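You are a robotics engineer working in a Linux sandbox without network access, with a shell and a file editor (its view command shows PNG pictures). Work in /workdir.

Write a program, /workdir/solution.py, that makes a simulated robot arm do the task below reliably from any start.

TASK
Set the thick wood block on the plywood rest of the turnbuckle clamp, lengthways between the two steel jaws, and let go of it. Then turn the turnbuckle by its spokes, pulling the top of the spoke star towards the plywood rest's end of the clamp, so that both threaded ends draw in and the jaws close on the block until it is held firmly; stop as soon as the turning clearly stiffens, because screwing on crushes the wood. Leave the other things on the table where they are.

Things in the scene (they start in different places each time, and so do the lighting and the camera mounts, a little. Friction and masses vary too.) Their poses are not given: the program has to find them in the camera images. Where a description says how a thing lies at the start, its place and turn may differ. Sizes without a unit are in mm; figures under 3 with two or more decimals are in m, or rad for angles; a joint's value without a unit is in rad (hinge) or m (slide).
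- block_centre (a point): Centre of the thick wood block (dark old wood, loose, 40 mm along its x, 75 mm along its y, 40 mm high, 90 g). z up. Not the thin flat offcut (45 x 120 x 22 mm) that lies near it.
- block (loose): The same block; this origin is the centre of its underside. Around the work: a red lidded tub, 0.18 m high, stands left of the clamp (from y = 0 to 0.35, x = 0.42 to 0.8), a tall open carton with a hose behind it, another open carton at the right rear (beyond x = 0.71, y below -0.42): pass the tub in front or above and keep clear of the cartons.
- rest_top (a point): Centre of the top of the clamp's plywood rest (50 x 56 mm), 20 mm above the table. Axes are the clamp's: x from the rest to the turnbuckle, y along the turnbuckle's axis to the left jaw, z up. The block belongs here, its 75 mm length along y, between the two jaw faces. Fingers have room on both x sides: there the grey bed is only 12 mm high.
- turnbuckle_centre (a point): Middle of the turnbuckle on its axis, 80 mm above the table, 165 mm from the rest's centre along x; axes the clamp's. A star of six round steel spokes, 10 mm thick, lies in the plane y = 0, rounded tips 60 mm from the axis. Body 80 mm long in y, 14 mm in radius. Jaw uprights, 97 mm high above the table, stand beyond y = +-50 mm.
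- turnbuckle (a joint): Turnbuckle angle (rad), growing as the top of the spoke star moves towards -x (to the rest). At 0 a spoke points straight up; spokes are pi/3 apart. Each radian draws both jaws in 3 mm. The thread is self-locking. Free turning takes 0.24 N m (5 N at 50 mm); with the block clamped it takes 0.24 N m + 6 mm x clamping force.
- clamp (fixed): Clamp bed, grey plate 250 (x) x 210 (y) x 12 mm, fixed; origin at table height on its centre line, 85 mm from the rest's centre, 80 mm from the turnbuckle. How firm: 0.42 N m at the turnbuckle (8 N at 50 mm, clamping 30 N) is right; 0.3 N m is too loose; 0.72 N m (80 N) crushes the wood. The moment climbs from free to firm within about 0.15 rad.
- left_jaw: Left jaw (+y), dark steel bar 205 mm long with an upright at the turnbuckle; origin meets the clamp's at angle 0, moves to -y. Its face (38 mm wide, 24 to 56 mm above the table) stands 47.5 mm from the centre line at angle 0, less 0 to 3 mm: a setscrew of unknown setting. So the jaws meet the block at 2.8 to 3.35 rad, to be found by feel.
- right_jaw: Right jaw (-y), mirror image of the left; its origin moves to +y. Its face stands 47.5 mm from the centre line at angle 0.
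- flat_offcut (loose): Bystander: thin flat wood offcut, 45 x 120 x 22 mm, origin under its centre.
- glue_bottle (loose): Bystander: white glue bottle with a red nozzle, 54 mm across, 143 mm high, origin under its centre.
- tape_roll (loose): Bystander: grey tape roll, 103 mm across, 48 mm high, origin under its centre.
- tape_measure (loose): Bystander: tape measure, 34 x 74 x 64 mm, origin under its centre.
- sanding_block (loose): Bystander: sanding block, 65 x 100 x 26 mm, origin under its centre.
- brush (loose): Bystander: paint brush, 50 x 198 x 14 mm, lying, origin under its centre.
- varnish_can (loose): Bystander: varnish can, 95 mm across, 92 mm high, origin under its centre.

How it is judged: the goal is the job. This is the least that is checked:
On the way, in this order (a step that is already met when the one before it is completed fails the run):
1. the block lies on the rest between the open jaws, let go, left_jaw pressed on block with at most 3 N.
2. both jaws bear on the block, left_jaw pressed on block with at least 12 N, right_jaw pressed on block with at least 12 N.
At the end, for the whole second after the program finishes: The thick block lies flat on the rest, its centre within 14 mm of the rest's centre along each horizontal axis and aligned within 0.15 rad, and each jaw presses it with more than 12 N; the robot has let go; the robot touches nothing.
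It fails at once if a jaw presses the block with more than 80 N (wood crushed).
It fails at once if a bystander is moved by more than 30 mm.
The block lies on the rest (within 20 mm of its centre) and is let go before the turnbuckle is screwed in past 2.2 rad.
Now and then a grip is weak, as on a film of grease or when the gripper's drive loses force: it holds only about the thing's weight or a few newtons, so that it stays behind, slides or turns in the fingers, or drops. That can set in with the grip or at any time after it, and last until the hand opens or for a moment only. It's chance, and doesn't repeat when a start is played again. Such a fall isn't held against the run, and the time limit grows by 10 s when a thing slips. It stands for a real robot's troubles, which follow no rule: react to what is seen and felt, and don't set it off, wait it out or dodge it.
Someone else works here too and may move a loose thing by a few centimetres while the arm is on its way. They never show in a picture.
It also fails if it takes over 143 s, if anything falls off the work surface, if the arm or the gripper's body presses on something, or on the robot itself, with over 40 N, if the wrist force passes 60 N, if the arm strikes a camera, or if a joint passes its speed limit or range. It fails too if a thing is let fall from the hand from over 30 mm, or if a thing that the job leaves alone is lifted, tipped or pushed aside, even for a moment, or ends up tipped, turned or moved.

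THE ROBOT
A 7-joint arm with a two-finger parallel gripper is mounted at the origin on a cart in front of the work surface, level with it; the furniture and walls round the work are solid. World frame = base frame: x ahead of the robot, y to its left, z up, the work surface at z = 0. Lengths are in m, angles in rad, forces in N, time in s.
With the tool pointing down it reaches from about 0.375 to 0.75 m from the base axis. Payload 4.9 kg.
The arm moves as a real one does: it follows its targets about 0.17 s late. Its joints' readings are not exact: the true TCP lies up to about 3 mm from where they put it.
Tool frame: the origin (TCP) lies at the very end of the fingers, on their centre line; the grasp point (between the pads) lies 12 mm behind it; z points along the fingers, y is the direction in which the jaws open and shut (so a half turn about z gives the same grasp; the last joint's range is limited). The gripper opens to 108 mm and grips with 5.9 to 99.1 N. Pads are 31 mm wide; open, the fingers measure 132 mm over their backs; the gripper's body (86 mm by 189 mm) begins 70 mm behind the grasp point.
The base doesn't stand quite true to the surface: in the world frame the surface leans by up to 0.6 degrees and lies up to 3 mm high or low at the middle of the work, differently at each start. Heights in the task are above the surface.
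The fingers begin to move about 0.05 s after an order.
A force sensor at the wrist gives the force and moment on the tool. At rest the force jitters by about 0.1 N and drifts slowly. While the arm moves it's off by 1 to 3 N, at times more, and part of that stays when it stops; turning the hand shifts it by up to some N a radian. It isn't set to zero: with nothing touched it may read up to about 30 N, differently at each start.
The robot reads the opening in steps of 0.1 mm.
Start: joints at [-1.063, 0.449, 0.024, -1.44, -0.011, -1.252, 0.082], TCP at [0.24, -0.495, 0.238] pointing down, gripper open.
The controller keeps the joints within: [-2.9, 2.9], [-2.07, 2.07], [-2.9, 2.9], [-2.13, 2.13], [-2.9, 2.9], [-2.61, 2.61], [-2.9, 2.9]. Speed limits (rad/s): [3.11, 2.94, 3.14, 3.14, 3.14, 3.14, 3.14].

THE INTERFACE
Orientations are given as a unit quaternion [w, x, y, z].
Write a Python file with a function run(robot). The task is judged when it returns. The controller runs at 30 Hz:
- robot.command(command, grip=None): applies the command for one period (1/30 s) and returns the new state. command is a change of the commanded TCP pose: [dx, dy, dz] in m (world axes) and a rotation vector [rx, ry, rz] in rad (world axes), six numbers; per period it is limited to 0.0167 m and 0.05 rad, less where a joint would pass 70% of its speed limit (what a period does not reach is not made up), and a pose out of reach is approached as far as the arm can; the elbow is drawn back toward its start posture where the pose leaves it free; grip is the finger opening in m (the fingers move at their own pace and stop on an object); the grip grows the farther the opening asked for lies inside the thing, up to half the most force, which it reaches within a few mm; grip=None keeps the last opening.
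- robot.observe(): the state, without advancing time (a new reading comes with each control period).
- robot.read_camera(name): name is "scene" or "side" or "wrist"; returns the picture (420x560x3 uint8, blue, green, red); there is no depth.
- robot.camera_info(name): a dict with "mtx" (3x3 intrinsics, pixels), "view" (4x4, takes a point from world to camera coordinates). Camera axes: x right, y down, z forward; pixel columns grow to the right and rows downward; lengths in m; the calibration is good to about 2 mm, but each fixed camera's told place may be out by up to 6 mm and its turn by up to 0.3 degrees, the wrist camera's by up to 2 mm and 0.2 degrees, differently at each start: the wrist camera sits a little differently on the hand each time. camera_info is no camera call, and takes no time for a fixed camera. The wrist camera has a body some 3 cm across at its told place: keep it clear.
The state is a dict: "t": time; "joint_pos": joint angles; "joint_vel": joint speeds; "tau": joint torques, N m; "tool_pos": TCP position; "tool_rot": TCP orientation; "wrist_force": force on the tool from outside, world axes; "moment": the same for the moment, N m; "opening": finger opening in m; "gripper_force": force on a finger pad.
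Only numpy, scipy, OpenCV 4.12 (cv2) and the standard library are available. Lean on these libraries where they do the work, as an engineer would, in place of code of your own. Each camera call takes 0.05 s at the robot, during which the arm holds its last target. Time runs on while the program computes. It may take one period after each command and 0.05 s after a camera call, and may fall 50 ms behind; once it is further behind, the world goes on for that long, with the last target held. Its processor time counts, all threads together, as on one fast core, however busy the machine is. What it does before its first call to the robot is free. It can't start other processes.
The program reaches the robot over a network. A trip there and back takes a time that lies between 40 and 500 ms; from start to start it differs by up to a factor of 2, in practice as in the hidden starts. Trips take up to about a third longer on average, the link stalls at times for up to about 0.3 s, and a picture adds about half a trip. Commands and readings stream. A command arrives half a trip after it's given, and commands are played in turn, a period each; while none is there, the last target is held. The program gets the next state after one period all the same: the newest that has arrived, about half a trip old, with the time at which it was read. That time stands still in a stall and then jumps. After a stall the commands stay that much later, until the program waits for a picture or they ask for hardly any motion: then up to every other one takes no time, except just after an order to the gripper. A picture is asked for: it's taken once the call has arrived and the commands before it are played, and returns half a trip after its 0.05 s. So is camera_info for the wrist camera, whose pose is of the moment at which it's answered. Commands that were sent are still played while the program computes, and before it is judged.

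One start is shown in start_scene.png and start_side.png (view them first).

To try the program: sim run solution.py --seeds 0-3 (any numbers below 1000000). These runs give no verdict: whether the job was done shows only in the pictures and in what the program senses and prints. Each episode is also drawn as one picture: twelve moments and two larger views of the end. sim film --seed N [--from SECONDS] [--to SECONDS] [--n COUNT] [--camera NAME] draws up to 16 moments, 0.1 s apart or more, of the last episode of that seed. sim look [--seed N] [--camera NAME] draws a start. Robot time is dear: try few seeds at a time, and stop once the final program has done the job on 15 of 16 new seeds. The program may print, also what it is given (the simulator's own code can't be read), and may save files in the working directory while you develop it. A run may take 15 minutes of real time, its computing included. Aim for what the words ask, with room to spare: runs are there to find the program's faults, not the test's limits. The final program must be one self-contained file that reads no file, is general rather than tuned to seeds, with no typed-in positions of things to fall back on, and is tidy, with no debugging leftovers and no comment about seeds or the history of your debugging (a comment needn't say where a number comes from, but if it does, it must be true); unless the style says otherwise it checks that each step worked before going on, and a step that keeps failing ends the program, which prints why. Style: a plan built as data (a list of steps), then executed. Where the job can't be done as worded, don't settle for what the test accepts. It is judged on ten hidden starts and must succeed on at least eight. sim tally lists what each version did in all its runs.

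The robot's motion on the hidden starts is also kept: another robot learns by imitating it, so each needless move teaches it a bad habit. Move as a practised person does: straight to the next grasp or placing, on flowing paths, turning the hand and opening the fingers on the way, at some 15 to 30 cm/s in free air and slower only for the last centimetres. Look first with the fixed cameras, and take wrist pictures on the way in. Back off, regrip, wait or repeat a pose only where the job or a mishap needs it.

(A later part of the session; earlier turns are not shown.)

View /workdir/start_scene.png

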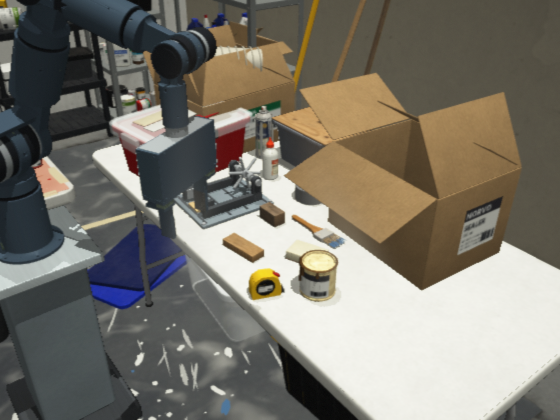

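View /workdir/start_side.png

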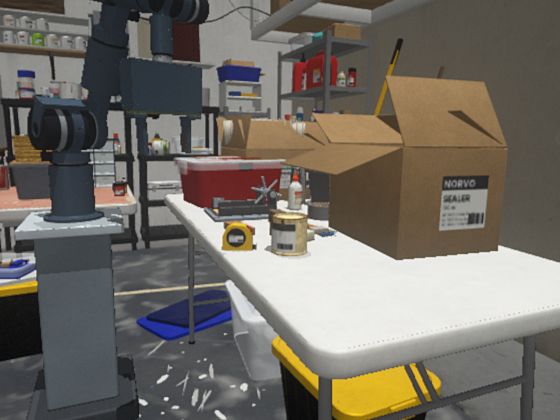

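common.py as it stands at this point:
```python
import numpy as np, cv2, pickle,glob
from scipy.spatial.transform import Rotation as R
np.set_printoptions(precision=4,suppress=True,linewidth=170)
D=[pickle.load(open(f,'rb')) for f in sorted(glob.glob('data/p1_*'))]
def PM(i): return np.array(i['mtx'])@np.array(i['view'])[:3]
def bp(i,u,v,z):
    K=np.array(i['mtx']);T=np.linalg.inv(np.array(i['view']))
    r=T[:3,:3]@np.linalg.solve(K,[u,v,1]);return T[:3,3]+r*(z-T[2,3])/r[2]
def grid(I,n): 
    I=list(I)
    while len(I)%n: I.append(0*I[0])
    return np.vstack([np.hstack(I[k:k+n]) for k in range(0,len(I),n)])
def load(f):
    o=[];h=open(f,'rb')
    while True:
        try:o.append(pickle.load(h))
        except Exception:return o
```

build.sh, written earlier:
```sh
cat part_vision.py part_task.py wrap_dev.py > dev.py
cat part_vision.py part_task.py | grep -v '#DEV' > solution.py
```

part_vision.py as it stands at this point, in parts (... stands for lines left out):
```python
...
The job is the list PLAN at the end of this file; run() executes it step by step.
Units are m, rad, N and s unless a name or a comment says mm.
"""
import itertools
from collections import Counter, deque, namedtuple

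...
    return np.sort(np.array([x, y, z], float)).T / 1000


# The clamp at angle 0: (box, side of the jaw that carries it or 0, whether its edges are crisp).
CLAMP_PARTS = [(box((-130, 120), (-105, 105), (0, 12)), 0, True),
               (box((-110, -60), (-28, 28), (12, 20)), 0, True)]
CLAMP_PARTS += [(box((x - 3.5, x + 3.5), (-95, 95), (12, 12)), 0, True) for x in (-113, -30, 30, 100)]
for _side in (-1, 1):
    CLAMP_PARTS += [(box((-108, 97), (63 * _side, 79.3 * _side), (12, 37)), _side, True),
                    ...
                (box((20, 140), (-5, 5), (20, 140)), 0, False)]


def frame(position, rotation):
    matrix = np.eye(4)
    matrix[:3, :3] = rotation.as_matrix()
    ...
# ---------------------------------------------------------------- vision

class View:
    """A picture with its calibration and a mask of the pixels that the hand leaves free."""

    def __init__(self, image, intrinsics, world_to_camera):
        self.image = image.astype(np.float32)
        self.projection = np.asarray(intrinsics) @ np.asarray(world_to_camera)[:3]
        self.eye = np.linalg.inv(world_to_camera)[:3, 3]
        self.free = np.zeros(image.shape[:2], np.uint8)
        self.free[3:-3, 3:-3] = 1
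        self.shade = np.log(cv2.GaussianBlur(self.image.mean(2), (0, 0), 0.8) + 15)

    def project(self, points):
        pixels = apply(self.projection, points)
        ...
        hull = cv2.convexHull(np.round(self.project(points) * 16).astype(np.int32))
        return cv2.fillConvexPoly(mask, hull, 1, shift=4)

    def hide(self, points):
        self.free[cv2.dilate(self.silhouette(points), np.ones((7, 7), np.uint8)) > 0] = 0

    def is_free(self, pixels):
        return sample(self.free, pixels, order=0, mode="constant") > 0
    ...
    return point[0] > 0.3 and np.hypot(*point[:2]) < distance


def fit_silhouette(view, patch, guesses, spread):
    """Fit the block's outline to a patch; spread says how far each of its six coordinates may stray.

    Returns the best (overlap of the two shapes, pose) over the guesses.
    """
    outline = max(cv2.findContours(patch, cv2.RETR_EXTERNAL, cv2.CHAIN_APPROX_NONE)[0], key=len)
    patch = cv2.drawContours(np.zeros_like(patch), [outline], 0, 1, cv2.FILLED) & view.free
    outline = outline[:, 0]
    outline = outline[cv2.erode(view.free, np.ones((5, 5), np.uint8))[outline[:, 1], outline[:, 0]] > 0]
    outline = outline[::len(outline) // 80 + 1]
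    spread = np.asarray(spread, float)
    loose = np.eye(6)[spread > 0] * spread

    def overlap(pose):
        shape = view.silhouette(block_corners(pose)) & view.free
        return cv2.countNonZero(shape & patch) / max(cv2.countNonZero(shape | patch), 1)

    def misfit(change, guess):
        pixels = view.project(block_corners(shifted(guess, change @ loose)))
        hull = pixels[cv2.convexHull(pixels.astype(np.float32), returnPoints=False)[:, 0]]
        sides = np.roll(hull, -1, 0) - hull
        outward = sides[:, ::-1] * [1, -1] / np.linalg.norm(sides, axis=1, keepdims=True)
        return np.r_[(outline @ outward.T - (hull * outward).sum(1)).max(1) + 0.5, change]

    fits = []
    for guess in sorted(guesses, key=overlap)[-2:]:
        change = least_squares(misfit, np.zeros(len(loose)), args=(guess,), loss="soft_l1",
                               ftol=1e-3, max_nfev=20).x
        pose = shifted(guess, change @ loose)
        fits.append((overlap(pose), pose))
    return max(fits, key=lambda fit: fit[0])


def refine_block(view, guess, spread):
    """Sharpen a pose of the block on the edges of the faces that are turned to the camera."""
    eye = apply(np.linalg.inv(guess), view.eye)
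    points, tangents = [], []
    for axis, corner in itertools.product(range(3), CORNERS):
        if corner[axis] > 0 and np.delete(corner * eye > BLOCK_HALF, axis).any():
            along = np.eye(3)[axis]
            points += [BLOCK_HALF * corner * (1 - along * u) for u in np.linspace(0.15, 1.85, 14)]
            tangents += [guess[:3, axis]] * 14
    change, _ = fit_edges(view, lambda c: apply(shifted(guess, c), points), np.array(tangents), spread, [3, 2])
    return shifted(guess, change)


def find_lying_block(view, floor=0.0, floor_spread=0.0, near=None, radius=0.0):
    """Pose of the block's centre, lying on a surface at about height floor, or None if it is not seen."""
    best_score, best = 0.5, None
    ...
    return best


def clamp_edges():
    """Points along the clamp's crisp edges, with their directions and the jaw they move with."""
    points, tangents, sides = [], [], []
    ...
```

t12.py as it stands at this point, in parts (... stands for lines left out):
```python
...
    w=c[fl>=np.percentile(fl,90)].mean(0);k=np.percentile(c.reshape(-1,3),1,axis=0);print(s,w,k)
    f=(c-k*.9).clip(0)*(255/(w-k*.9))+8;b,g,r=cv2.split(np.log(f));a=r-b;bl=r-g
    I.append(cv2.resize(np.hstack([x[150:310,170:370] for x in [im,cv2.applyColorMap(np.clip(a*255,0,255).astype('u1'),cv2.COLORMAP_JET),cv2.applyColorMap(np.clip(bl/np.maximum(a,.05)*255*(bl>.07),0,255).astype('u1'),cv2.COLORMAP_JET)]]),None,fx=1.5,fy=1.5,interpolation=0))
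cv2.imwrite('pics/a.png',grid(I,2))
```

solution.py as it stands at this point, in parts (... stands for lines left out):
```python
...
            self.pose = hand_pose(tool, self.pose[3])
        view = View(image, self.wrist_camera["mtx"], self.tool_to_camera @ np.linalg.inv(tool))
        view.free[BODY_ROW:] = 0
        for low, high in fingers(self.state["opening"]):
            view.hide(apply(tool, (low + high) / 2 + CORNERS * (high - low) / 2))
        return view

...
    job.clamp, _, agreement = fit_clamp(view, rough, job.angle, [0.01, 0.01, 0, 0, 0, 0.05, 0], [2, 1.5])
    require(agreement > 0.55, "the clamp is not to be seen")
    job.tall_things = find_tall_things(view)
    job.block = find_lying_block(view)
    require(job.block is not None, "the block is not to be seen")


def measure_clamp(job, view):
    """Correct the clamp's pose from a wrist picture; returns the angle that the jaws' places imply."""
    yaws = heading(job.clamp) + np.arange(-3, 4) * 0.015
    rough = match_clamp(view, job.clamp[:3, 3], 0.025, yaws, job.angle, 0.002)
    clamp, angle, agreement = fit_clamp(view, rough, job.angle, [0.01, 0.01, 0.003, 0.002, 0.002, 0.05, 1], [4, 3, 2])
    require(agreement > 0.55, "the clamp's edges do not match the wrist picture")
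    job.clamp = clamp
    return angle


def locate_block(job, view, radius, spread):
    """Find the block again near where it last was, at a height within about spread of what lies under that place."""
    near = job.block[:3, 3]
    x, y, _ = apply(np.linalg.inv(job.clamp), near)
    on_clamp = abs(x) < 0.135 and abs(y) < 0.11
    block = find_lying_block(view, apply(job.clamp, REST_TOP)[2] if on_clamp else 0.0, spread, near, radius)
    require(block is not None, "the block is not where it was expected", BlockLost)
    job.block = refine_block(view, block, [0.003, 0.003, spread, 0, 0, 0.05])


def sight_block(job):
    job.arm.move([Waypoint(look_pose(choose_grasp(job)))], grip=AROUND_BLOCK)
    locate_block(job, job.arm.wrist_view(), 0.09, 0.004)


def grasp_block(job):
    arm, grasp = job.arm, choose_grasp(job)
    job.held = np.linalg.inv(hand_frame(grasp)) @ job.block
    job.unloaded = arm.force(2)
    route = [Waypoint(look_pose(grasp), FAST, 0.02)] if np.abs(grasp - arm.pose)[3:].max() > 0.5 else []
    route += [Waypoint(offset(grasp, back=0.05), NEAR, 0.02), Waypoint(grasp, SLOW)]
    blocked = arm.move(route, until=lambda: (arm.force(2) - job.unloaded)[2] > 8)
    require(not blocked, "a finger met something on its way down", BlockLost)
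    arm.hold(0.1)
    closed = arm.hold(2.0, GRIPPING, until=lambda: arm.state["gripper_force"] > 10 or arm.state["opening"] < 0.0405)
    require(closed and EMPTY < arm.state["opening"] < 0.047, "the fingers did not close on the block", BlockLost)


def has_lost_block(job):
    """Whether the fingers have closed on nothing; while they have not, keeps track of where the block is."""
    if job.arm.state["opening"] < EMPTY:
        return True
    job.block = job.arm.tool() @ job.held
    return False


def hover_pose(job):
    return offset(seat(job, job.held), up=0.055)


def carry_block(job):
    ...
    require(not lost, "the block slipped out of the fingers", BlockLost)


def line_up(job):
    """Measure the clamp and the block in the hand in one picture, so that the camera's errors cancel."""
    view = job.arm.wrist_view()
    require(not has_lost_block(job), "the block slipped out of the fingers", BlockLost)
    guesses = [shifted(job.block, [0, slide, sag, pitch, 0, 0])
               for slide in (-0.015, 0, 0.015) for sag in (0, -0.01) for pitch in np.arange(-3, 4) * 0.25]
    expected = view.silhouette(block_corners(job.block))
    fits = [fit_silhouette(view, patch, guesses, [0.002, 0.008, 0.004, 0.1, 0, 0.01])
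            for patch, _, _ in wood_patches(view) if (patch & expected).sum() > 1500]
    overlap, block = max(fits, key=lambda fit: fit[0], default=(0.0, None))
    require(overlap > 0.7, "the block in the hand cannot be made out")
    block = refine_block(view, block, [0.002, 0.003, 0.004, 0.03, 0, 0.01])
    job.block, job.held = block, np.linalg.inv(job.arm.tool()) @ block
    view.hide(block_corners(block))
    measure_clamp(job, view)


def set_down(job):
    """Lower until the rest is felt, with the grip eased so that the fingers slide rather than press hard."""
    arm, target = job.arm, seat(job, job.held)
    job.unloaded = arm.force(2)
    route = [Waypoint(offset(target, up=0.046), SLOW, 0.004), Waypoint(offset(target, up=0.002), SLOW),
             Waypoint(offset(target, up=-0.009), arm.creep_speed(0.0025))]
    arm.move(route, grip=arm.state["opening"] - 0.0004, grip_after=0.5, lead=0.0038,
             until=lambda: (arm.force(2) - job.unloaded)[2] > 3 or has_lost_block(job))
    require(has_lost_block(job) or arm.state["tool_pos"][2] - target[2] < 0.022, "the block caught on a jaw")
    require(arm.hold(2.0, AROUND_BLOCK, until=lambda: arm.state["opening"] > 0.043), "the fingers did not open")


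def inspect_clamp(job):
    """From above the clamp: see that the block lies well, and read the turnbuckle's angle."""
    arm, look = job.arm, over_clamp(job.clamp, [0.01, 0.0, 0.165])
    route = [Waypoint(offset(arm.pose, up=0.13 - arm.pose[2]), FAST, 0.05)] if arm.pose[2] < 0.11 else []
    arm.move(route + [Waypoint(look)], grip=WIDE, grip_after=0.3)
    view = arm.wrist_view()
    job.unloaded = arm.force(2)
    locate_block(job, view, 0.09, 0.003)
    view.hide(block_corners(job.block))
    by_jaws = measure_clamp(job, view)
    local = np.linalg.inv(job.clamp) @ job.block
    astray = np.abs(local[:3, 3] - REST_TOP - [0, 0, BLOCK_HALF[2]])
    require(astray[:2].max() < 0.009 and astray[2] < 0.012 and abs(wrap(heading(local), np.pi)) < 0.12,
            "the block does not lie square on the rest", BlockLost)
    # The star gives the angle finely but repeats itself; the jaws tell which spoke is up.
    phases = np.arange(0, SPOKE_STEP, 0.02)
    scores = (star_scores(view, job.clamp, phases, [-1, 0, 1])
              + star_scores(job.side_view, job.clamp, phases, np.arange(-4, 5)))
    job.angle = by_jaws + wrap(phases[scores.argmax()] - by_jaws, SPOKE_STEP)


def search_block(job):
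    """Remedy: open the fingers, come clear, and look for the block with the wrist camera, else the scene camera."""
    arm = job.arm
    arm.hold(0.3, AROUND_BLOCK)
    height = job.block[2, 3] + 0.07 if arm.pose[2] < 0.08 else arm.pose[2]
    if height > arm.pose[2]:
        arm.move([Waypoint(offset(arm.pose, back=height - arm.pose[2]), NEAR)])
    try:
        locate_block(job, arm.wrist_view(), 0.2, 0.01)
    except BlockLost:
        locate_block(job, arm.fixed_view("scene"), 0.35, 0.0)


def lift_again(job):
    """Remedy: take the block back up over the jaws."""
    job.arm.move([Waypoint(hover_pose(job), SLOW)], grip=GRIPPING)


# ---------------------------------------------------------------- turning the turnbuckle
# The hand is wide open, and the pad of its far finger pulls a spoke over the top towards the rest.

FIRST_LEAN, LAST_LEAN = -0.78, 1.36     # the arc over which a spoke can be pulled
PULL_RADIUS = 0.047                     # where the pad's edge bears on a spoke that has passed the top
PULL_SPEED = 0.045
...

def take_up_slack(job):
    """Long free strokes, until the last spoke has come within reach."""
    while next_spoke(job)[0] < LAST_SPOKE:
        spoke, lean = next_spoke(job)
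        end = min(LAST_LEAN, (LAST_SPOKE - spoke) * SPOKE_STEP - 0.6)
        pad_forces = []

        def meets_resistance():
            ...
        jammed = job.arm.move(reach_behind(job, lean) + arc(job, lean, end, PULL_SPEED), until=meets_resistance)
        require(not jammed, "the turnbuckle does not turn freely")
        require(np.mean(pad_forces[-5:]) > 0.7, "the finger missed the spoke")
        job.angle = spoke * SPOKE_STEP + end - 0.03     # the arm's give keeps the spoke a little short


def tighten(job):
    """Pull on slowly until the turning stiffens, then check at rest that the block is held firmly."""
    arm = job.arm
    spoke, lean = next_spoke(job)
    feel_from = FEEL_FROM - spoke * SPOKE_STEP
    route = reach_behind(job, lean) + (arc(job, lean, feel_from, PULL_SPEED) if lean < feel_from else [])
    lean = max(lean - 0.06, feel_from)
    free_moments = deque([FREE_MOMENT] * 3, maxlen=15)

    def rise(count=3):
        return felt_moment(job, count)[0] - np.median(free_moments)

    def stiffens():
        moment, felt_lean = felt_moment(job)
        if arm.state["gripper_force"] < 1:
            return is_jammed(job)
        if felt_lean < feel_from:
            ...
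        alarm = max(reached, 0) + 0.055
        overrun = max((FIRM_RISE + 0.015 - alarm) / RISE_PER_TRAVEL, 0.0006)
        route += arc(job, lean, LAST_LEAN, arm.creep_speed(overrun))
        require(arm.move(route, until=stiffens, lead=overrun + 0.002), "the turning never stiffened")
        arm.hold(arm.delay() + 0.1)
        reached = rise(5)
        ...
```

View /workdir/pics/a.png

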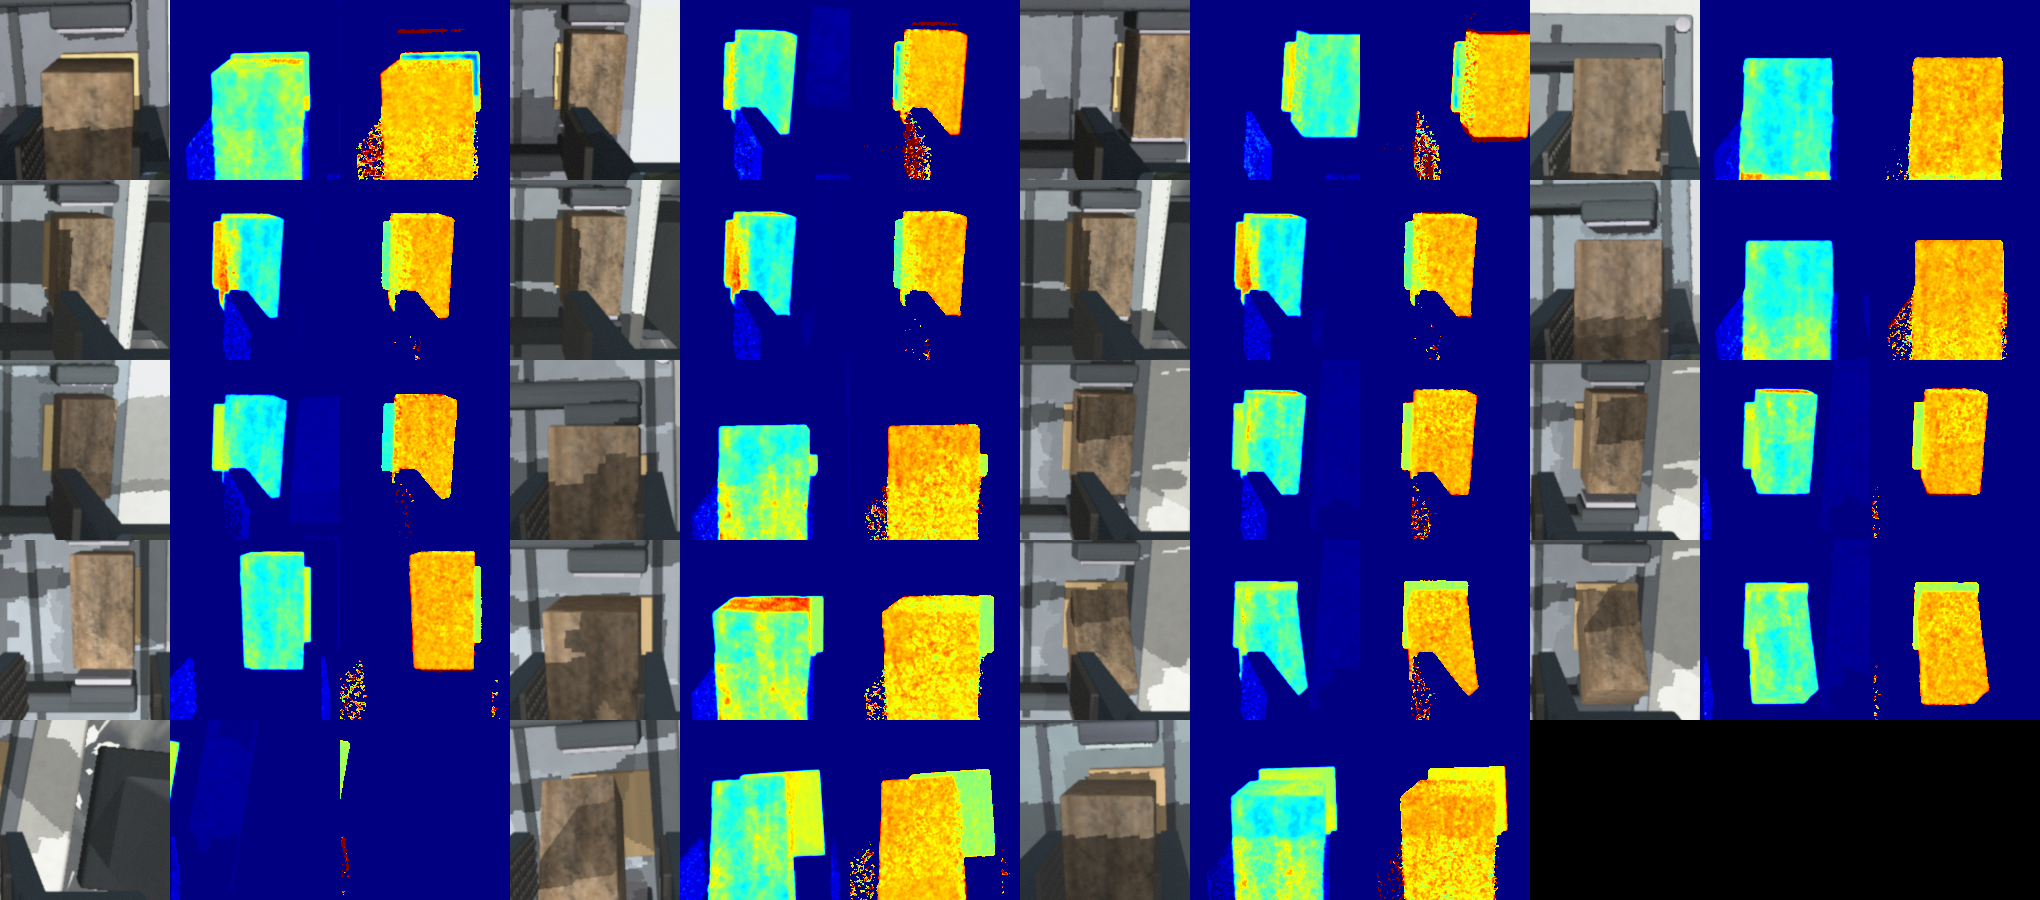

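```bash
cd /workdir; python3 - <<'E'
s=open('part_vision.py').read()
s=s.replace('''    """A picture with its calibration and a mask of the pixels that the hand leaves free."""
''','''    """A picture with its calibration, the pixels that nothing hides, and those where brown may be plywood."""
''')
s=s.replace('''        self.free[3:-3, 3:-3] = 1
''','''        self.free[3:-3, 3:-3] = 1
        self.plywood = np.zeros_like(self.free)
''')
s=s.replace('''    def hide(self, points):
        self.free[cv2.dilate(self.silhouette(points), np.ones((7, 7), np.uint8)) > 0] = 0
''','''    def surround(self, points):
        return cv2.dilate(self.silhouette(points), np.ones((7, 7), np.uint8))

    def hide(self, points):
        self.free = self.free & ~self.surround(points)
''')
s=s.replace('''def frame(position, rotation):''','''def box_corners(low, high):
    return (low + high) / 2 + CORNERS * (high - low) / 2


def frame(position, rotation):''')
s=s.replace('''CLAMP_PARTS = [(box((-130, 120), (-105, 105), (0, 12)), 0, True),
               (box((-110, -60), (-28, 28), (12, 20)), 0, True)]
''','''CLAMP_PARTS = [(box((-130, 120), (-105, 105), (0, 12)), 0, True), (REST, 0, True)]
''').replace('''# The clamp at angle 0''','''REST = box((-110, -60), (-28, 28), (12, 20))
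# The clamp at angle 0''')
a=s.index('def fit_silhouette');b=s.index('def refine_block')
s=s[:a]+'''def fit_silhouette(view, patch, guesses, spread):
    """Fit the block's outline to a patch; spread says how far each of its six coordinates may stray.

    Returns the best (overlap of the two shapes, pose) over the guesses.
    """
    telling = view.free & ~view.plywood
    outline = max(cv2.findContours(patch, cv2.RETR_EXTERNAL, cv2.CHAIN_APPROX_NONE)[0], key=len)
    patch = cv2.drawContours(np.zeros_like(patch), [outline], 0, 1, cv2.FILLED) & telling
    outline = outline[:, 0]
    outline = outline[cv2.erode(telling, np.ones((5, 5), np.uint8))[outline[:, 1], outline[:, 0]] > 0]
    outline = outline[::len(outline) // 80 + 1]
    spread = np.asarray(spread, float)
    loose = np.eye(6)[spread > 0] * spread

    def overlap(pose):
        shape = view.silhouette(block_corners(pose)) & telling
        return cv2.countNonZero(shape & patch) / max(cv2.countNonZero(shape | patch), 1)

    def misfit(change, guess):
        pixels = view.project(block_corners(shifted(guess, change @ loose)))
        hull = pixels[cv2.convexHull(pixels.astype(np.float32), returnPoints=False)[:, 0]]
        sides = np.roll(hull, -1, 0) - hull
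        outward = sides[:, ::-1] * [1, -1] / np.linalg.norm(sides, axis=1, keepdims=True)
        outside = (outline @ outward.T - (hull * outward).sum(1)).max(1) + 0.5
        return np.r_[outside / (1 + outside ** 2) ** 0.3, change]    # strays count for less

    fits = []
    for guess in sorted(guesses, key=overlap)[-2:]:
        change = least_squares(misfit, np.zeros(len(loose)), args=(guess,), ftol=1e-3, max_nfev=20).x
        pose = shifted(guess, change @ loose)
        fits.append((overlap(pose), pose))
    return max(fits, key=lambda fit: fit[0])


def fit_expected_block(view, guesses, spread):
    """As fit_silhouette, for whichever brown patch covers the first guess."""
    expected = view.silhouette(block_corners(guesses[0]))
    fits = [fit_silhouette(view, patch, guesses, spread)
            for patch, _, _ in wood_patches(view) if (patch & expected).sum() > 0.2 * (expected & view.free).sum()]
    return max(fits, key=lambda fit: fit[0], default=(0.0, guesses[0]))


'''+s[b:]
a=s.index('def find_lying_block');b=s.index('def clamp_edges')
s=s[:a]+'''def find_block(view, floor=0.0, near=None, radius=0.0):
    """Pose of the block's centre, taking it to lie flat at height floor, or None if it is not seen."""
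    best_score, best = 0.5, None
    for patch, pixel, doubt in wood_patches(view):
        centre = view.on_plane(pixel, floor + BLOCK_HALF[2])
        if not in_reach(centre) or (near is not None and np.hypot(*(centre - near)[:2]) > radius):
            continue
        guesses = [upright(*centre, yaw) for yaw in np.arange(8) * np.pi / 8]
        if not 0.4 < (patch & ~view.plywood).sum() / max(
                (view.silhouette(block_corners(guesses[0])) & ~view.plywood).sum(), 1) < 1.9:
            continue
        overlap, pose = fit_silhouette(view, patch, guesses, [0.03, 0.03, 0, 0, 0, 1.0])
        if overlap - doubt > best_score:
            best_score, best = overlap - doubt, pose
    return best


'''+s[b:]
open('part_vision.py','w').write(s)

s=open('part_task.py').read()
s=s.replace("find_lying_block(view)","find_block(view)")
s=s.replace("""        for low, high in fingers(self.state["opening"]):
            view.hide(apply(tool, (low + high) / 2 + CORNERS * (high - low) / 2))""","""        for finger in fingers(self.state["opening"]):
            view.hide(apply(tool, box_corners(*finger)))""")
a=s.index('def measure_clamp');b=s.index('def grasp_block')
s=s[:a]+'''def measure_clamp(job, view):
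    """Correct the clamp's pose from a wrist picture; returns the angle that the jaws' places imply."""
    view = copy.copy(view)
    view.hide(block_corners(job.block))
    yaws = heading(job.clamp) + np.arange(-3, 4) * 0.015
    rough = match_clamp(view, job.clamp[:3, 3], 0.025, yaws, job.angle, 0.002)
    clamp, angle, agreement = fit_clamp(view, rough, job.angle, [0.01, 0.01, 0.003, 0.002, 0.002, 0.05, 1], [4, 3, 2])
    require(agreement > 0.55, "the clamp's edges do not match the wrist picture")
    job.clamp = clamp
    print('clamp',clamp[:3,3],'%.3f %.2f %.2f'%(heading(clamp),angle,agreement))  #DEV
    return angle


def mark_plywood(job, view):
    view.plywood = view.surround(apply(job.clamp, box_corners(*REST)))


def is_on_clamp(job, block):
    x, y, _ = apply(np.linalg.inv(job.clamp), block[:3, 3])
    return abs(x) < 0.14 and abs(y) < 0.115


def locate_block(job, view, radius):
    """Find the block within radius of where it last was."""
    mark_plywood(job, view)
    floor = apply(job.clamp, REST_TOP)[2] if is_on_clamp(job, job.block) else 0.0
    block = find_block(view, floor, job.block[:3, 3], radius)
    require(block is not None, "the block is not where it was expected", BlockLost)
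    job.block = block


def sight_block(job):
    job.arm.move([Waypoint(look_pose(choose_grasp(job)))], grip=AROUND_BLOCK)
    print('scene block',job.block[:3,3],heading(job.block))  #DEV
    view = job.arm.wrist_view()
    locate_block(job, view, 0.09)
    spread = [0.003, 0.003, 0.004, 0, 0, 0.05]
    if is_on_clamp(job, job.block):     # after a fall it may lie raised or aslant there
        spread = [0.005, 0.005, 0.005, 0.05, 0.02, 0.05]
        guesses = [shifted(job.block, [0, 0, rise, pitch, 0, 0]) for rise in (0, 0.015) for pitch in (0, -0.5, 0.5)]
        job.block = fit_expected_block(view, guesses, spread)[1]
    job.block = refine_block(view, job.block, spread)
    print('wrist block',job.block[:3,3],heading(job.block),job.block[2,:2])  #DEV


'''+s[b:]
s=s.replace('''    return offset(seat(job, job.held), up=0.055)
''','''    """Above the jaws and a little short of the rest, where the block hides the plywood from the camera."""
    pose = offset(seat(job, job.held), up=0.055)
    pose[:3] += job.clamp[:3, :3] @ [-0.013, -0.016, 0]
    return pose
''')
a=s.index('def line_up');b=s.index('def lift_again')
s=s[:a]+'''def line_up(job):
    """Measure the clamp and the block in the hand in one picture, so that the camera's errors cancel."""
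    view = job.arm.wrist_view()
    require(not has_lost_block(job), "the block slipped out of the fingers", BlockLost)
    measure_clamp(job, view)
    mark_plywood(job, view)
    overlap, block = fit_expected_block(view, [job.block], [0.002, 0.006, 0.002, 0, 0, 0.005])
    d=np.linalg.inv(job.block)@block;print('inhand %.3f'%overlap,d[:3,3],Rotation.from_matrix(d[:3,:3]).as_rotvec())  #DEV
    if overlap < 0.96:      # it may have turned between the pads
        guesses = [shifted(job.block, [0, slide, sag, pitch, 0, 0])
                   for slide in (0, -0.012, 0.012) for sag in (0, -0.008) for pitch in (0, -0.3, 0.3, -0.6, 0.6)]
        turned_overlap, turned = fit_expected_block(view, guesses, [0.001, 0.006, 0.003, 0.08, 0, 0.005])
        d=np.linalg.inv(job.block)@turned;print('turned %.3f'%turned_overlap,d[:3,3],Rotation.from_matrix(d[:3,:3]).as_rotvec())  #DEV
        if turned_overlap > overlap + 0.02:
            overlap, block = turned_overlap, turned
    require(overlap > 0.75, "the block in the hand cannot be made out")
    block = refine_block(view, block, [0.002, 0.002, 0.002, 0, 0, 0.005])
    d=np.linalg.inv(job.block)@block;print('refined     ',d[:3,3],Rotation.from_matrix(d[:3,:3]).as_rotvec())  #DEV
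    job.block, job.held = block, np.linalg.inv(job.arm.tool()) @ block


def set_down(job):
    """Lower until the rest is felt, with the grip eased so that the fingers slide rather than press hard."""
    arm, target = job.arm, seat(job, job.held)
    job.unloaded = arm.force(2)
    route = [Waypoint(offset(target, up=0.048), SLOW, 0.008), Waypoint(offset(target, up=0.038), SLOW),
             Waypoint(offset(target, up=0.003), min(0.018 / arm.delay(), SLOW)),
             Waypoint(offset(target, up=-0.009), arm.creep_speed(0.0028))]
    arm.move(route, grip=arm.state["opening"] - 0.0003, grip_after=0.5, lead=0.004,
             until=lambda: (arm.force(2) - job.unloaded)[2] > 3 or has_lost_block(job))
    print('touch %.4f %.4f delay %.2f gf %.1f'%(arm.state['tool_pos'][2]-target[2],arm.pose[2]-target[2],arm.delay(),arm.state['gripper_force']))  #DEV
    require(has_lost_block(job) or arm.state["tool_pos"][2] - target[2] < 0.022, "the block caught on a jaw")
    require(arm.hold(2.0, AROUND_BLOCK, until=lambda: arm.state["opening"] > 0.043), "the fingers did not open")


def inspect_clamp(job):
    """From above the clamp: see that the block lies well, and read the turnbuckle's angle."""
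    arm, look = job.arm, over_clamp(job.clamp, [0.01, 0.0, 0.165])
    route = [Waypoint(offset(arm.pose, up=0.13 - arm.pose[2]), FAST, 0.05)] if arm.pose[2] < 0.11 else []
    arm.move(route + [Waypoint(look)], grip=AROUND_BLOCK)
    view = arm.wrist_view()
    job.unloaded = arm.force(2)
    seated = upright(*REST_TOP + [0, 0, BLOCK_HALF[2]], 0.0)
    job.block = job.clamp @ seated
    by_jaws = measure_clamp(job, view)
    mark_plywood(job, view)
    overlap, block = fit_expected_block(view, [job.clamp @ seated], [0.01, 0.01, 0, 0, 0, 0.2])
    astray = np.linalg.inv(job.clamp @ seated) @ block
    print('seat %.2f'%overlap,astray[:3,3],heading(astray))  #DEV
    require(overlap > 0.75 and np.abs(astray[:2, 3]).max() < 0.009 and abs(heading(astray)) < 0.12,
            "the block does not lie square on the rest", BlockLost)
    # The star gives the angle finely but repeats itself; the jaws tell which spoke is up.
    phases = np.arange(0, SPOKE_STEP, 0.02)
    scores = (star_scores(view, job.clamp, phases, [-1, 0, 1])
              + star_scores(job.side_view, job.clamp, phases, np.arange(-4, 5)))
    job.angle = by_jaws + wrap(phases[scores.argmax()] - by_jaws, SPOKE_STEP)
    print('angle by jaws %.2f -> %.2f'%(by_jaws,job.angle))  #DEV


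def search_block(job):
    """Remedy: open the fingers, come clear, and look for the block with the wrist camera, else the scene camera."""
    arm = job.arm
    arm.hold(0.3, AROUND_BLOCK)
    if arm.pose[2] < 0.08:
        arm.move([Waypoint(offset(arm.pose, back=0.11 - arm.pose[2]), NEAR)])
    try:
        locate_block(job, arm.wrist_view(), 0.2)
    except BlockLost:
        locate_block(job, arm.fixed_view("scene"), 0.35)


'''+s[b:]
s=s.replace('''    job.arm.move([Waypoint(hover_pose(job), SLOW)], grip=GRIPPING)''','''    hover = hover_pose(job)
    above = offset(job.arm.pose, up=hover[2] - job.arm.pose[2])
    job.arm.move([Waypoint(above, NEAR, 0.008), Waypoint(hover, NEAR)], grip=GRIPPING, grip_after=0.3)''')
a=s.index('        pad_forces = []');b=s.index('        job.angle = spoke * SPOKE_STEP + end')
s=s[:a]+'''        route = reach_behind(job, lean) + arc(job, lean, end, PULL_SPEED)
        require(not arm.move(route, grip=WIDE, until=lambda: is_jammed(job)), "the turnbuckle does not turn freely")
        require(arm.hold(1.0, until=lambda: arm.state["gripper_force"] > 1), "the finger missed the spoke")
'''+s[b:]
s=s.replace('''    while next_spoke(job)[0] < LAST_SPOKE:''','''    arm = job.arm
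    while next_spoke(job)[0] < LAST_SPOKE:''')
s=s.replace('''    lean = max(lean - 0.06, feel_from)
    free_moments = deque([FREE_MOMENT] * 3, maxlen=15)
''','''    first_lean, lean = lean, max(lean - 0.06, feel_from)
    free_moments = deque([FREE_MOMENT] * 3, maxlen=15)
    on_this_spoke = False       # the first readings to arrive still belong to the stroke before
''').replace('''        moment, felt_lean = felt_moment(job)
        if arm.state["gripper_force"] < 1:''','''        nonlocal on_this_spoke
        moment, felt_lean = felt_moment(job)
        on_this_spoke |= felt_lean < first_lean
        if not on_this_spoke or arm.state["gripper_force"] < 1:''').replace("arm.move(route, until=stiffens,","arm.move(route, grip=WIDE, until=stiffens,")
open('part_task.py','w').write(s)
s=open('part_vision.py').read().replace("import itertools","import copy\nimport itertools");open('part_vision.py','w').write(s)
E
sh build.sh
cat > t17.py <<'E'
# replay saved wrist pictures through the perception steps
from common import *
import sys,time
src=open('part_vision.py').read()+open('part_task.py').read();exec(src)
def T(s): return frame(s['tool_pos'],R.from_quat(s['tool_rot'],scalar_first=True))
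class Rb:
    def __init__(s,L): s.i=[l for l in L if l[0]=='info' and l[1]=='wrist'][0];s.st=s.i[3]
    def observe(s): return s.st
    def camera_info(s,n): return s.i[2]
    def read_camera(s,n): return s.im
    def command(s,*a): return dict(s.st,joint_vel=np.zeros(7))
I=[]
for f in sys.argv[1:]:
    L=load(f);rb=Rb(L);j=Job(rb);j.arm.move=lambda *a,**k:False;print(f)
    sd=[l for l in L if l[0]=='pic' and l[1]=='side'][0];si=[l for l in L if l[0]=='info' and l[1]=='side'][0][2];j.side_view=View(sd[2],si['mtx'],si['view'])
    for l in L:
        if l[0]=='pic' and l[1]=='wrist':
            rb.im,rb.st=l[2],l[3];j.clamp,j.block=l[4],l[5];j.arm.state=rb.st;j.arm.pose=hand_pose(T(rb.st),-1.5);o=rb.st['opening']
            kind=line_up if o<.045 else inspect_clamp if rb.st['tool_pos'][2]>.15 else sight_block
            j.held=np.linalg.inv(T(rb.st))@j.block;print('--',kind.__name__,rb.st['t']);t=time.process_time()
            try: kind(j)
            except StepFailed as e: print('FAIL',e)
            print('   cpu %.2f'%(time.process_time()-t))
            v=j.arm.wrist_view();im=l[2][:315].copy();px=v.project(block_corners(j.block))
            for a in range(8):
                for b in(1,2,4):
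                    if not a&b: cv2.line(im,tuple((px[a]*16).astype(int)),tuple((px[a|b]*16).astype(int)),(0,255,0),1,cv2.LINE_AA,4)
            cv2.putText(im,'%s %.1f'%(f[-8:-4],l[3]['t']),(5,20),0,.6,(0,0,255),2);I.append(im)
cv2.imwrite('pics/a.png',grid(I,3 if len(I)<16 else 4))
E
python3 t17.py data/r_20379_2052.pkl data/r_20378_2054.pkl data/r_20378_2050.pkl data/r_20378_2049.pkl
```

View /workdir/pics/a.png

```text
data/r_20379_2052.pkl
-- sight_block 4.7167
scene block [ 0.5558 -0.4479  0.02  ] -0.36555271558039637
wrist block [ 0.5325 -0.4777  0.0168] -0.2947039446224875 [0. 0.]
   cpu 0.41
-- line_up 10.275
clamp [ 0.5969 -0.2193 -0.0017] -0.096 1.36 0.84
inhand 0.000 [0. 0. 0.] [ 0. -0.  0.]
turned 0.000 [0. 0. 0.] [ 0. -0.  0.]
FAIL the block in the hand cannot be made out
   cpu 0.32
data/r_20378_2054.pkl
-- sight_block 4.6417
scene block [ 0.5118 -0.5097  0.02  ] 1.1285061652093096
wrist block [ 0.5132 -0.5021  0.0169] 1.195028833068406 [0. 0.]
   cpu 0.16
-- line_up 10.5583
clamp [ 0.5277 -0.1944 -0.0025] -0.048 0.92 0.83
inhand 0.000 [-0.  0.  0.] [ 0. -0.  0.]
turned 0.000 [-0.  0.  0.] [ 0. -0.  0.]
FAIL the block in the hand cannot be made out
   cpu 0.28
-- inspect_clamp 15.6667
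clamp [ 0.5294 -0.1934 -0.001 ] -0.047 0.86 0.94
seat 0.89 [-0.0002 -0.0027 -0.    ] -0.008368566497759904
angle by jaws 0.86 -> 0.80
   cpu 0.35
-- inspect_clamp 17.0417
clamp [ 0.5288 -0.1949 -0.0004] -0.048 0.94 0.93
seat 0.86 [-0.0003 -0.0024  0.    ] -0.004493713137514115
angle by jaws 0.94 -> 0.78
   cpu 0.30
-- sight_block 18.9
scene block [ 0.4425 -0.1935  0.0368] 3.087445753497729
wrist block [ 0.4423 -0.1919  0.037 ] 3.086963057635215 [ 0.0216 -0.0033]
   cpu 0.26
-- line_up 22.8083
clamp [ 0.5282 -0.1943 -0.0022] -0.046 1.08 0.96
inhand 0.665 [-0.0091  0.      0.0021] [ 0.     -0.     -0.0004]
turned 0.776 [-0.0065 -0.0016  0.0183] [ 0.3995 -0.0008  0.0051]
refined      [-0.0055 -0.0006  0.0194] [ 0.3995 -0.0011  0.0066]
   cpu 0.41
-- inspect_clamp 29.3583
clamp [ 0.5284 -0.1965 -0.0009] -0.051 0.98 0.93
seat 0.94 [0.0008 0.0107 0.    ] 0.20136720792467414
FAIL the block does not lie square on the rest
   cpu 0.29
-- inspect_clamp 30.6417
clamp [ 0.5287 -0.1948 -0.0004] -0.047 0.96 0.91
seat 0.88 [-0.0012  0.0189  0.    ] 0.1666225483925573
FAIL the block does not lie square on the rest
   cpu 0.24
-- inspect_clamp 32.6417
clamp [ 0.5278 -0.1936 -0.0021] -0.045 0.91 0.91
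seat 0.88 [0.0068 0.0208 0.    ] 0.01355006702957952
FAIL the block does not lie square on the rest
   cpu 0.25
-- sight_block 36.0333
scene block [ 0.4454 -0.1861  0.0845] -0.1141369492700856
wrist block [ 0.4583 -0.1809  0.0522] -0.03566347496152069 [-0.0028  0.5241]
   cpu 0.22
data/r_20378_2050.pkl
-- sight_block 4.65
scene block [ 0.5791 -0.3573  0.02  ] 2.728456979802519
wrist block [ 0.578  -0.3642  0.0181] -0.350534238696437 [0. 0.]
   cpu 0.11
-- line_up 9.6
clamp [ 0.564  -0.1407 -0.002 ] -0.174 0.74 0.79
inhand 0.000 [ 0. -0.  0.] [ 0.  0. -0.]
turned 0.000 [ 0. -0.  0.] [ 0.  0. -0.]
FAIL the block in the hand cannot be made out
   cpu 0.25
-- inspect_clamp 15.1417
clamp [ 0.5658 -0.1389  0.0001] -0.171 0.85 0.97
seat 0.93 [-0.0009  0.0002  0.    ] -0.0009334149046568379
angle by jaws 0.85 -> 0.74
   cpu 0.28
data/r_20378_2049.pkl
-- sight_block 4.2833
scene block [ 0.5266 -0.3631  0.02  ] 1.026708296325947
wrist block [ 0.5176 -0.3372  0.0122] 1.159955034193344 [0. 0.]
   cpu 0.62
-- line_up 9.6583
clamp [ 0.4975 -0.1543 -0.0055] 0.041 0.94 0.90
inhand 0.331 [-0.0108  0.0008 -0.0059] [ 0.    -0.    -0.001]
turned 0.857 [-0.0084  0.0427 -0.0037] [ 0.8897  0.0012 -0.004 ]
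refined      [-0.0084  0.0426 -0.0035] [ 0.8897  0.0019 -0.0053]
   cpu 0.43
-- inspect_clamp 14.475
clamp [ 0.4996 -0.1535 -0.0039] 0.048 1.26 0.84
seat 0.88 [ 0.0008  0.0012 -0.    ] 0.004020835727115021
angle by jaws 1.26 -> 1.27
   cpu 0.30
-- inspect_clamp 21.9333
clamp [ 0.4986 -0.1553 -0.0047] 0.045 2.38 0.86
seat 0.91 [0.0007 0.0008 0.    ] 0.0005110447876838016
angle by jaws 2.38 -> 2.35
   cpu 0.33
-- inspect_clamp 26.3083
clamp [ 0.498  -0.1554 -0.0044] 0.044 2.48 0.84
seat 0.87 [ 0.0008  0.0005 -0.    ] 0.004870770039838527
angle by jaws 2.48 -> 2.31
   cpu 0.33
```

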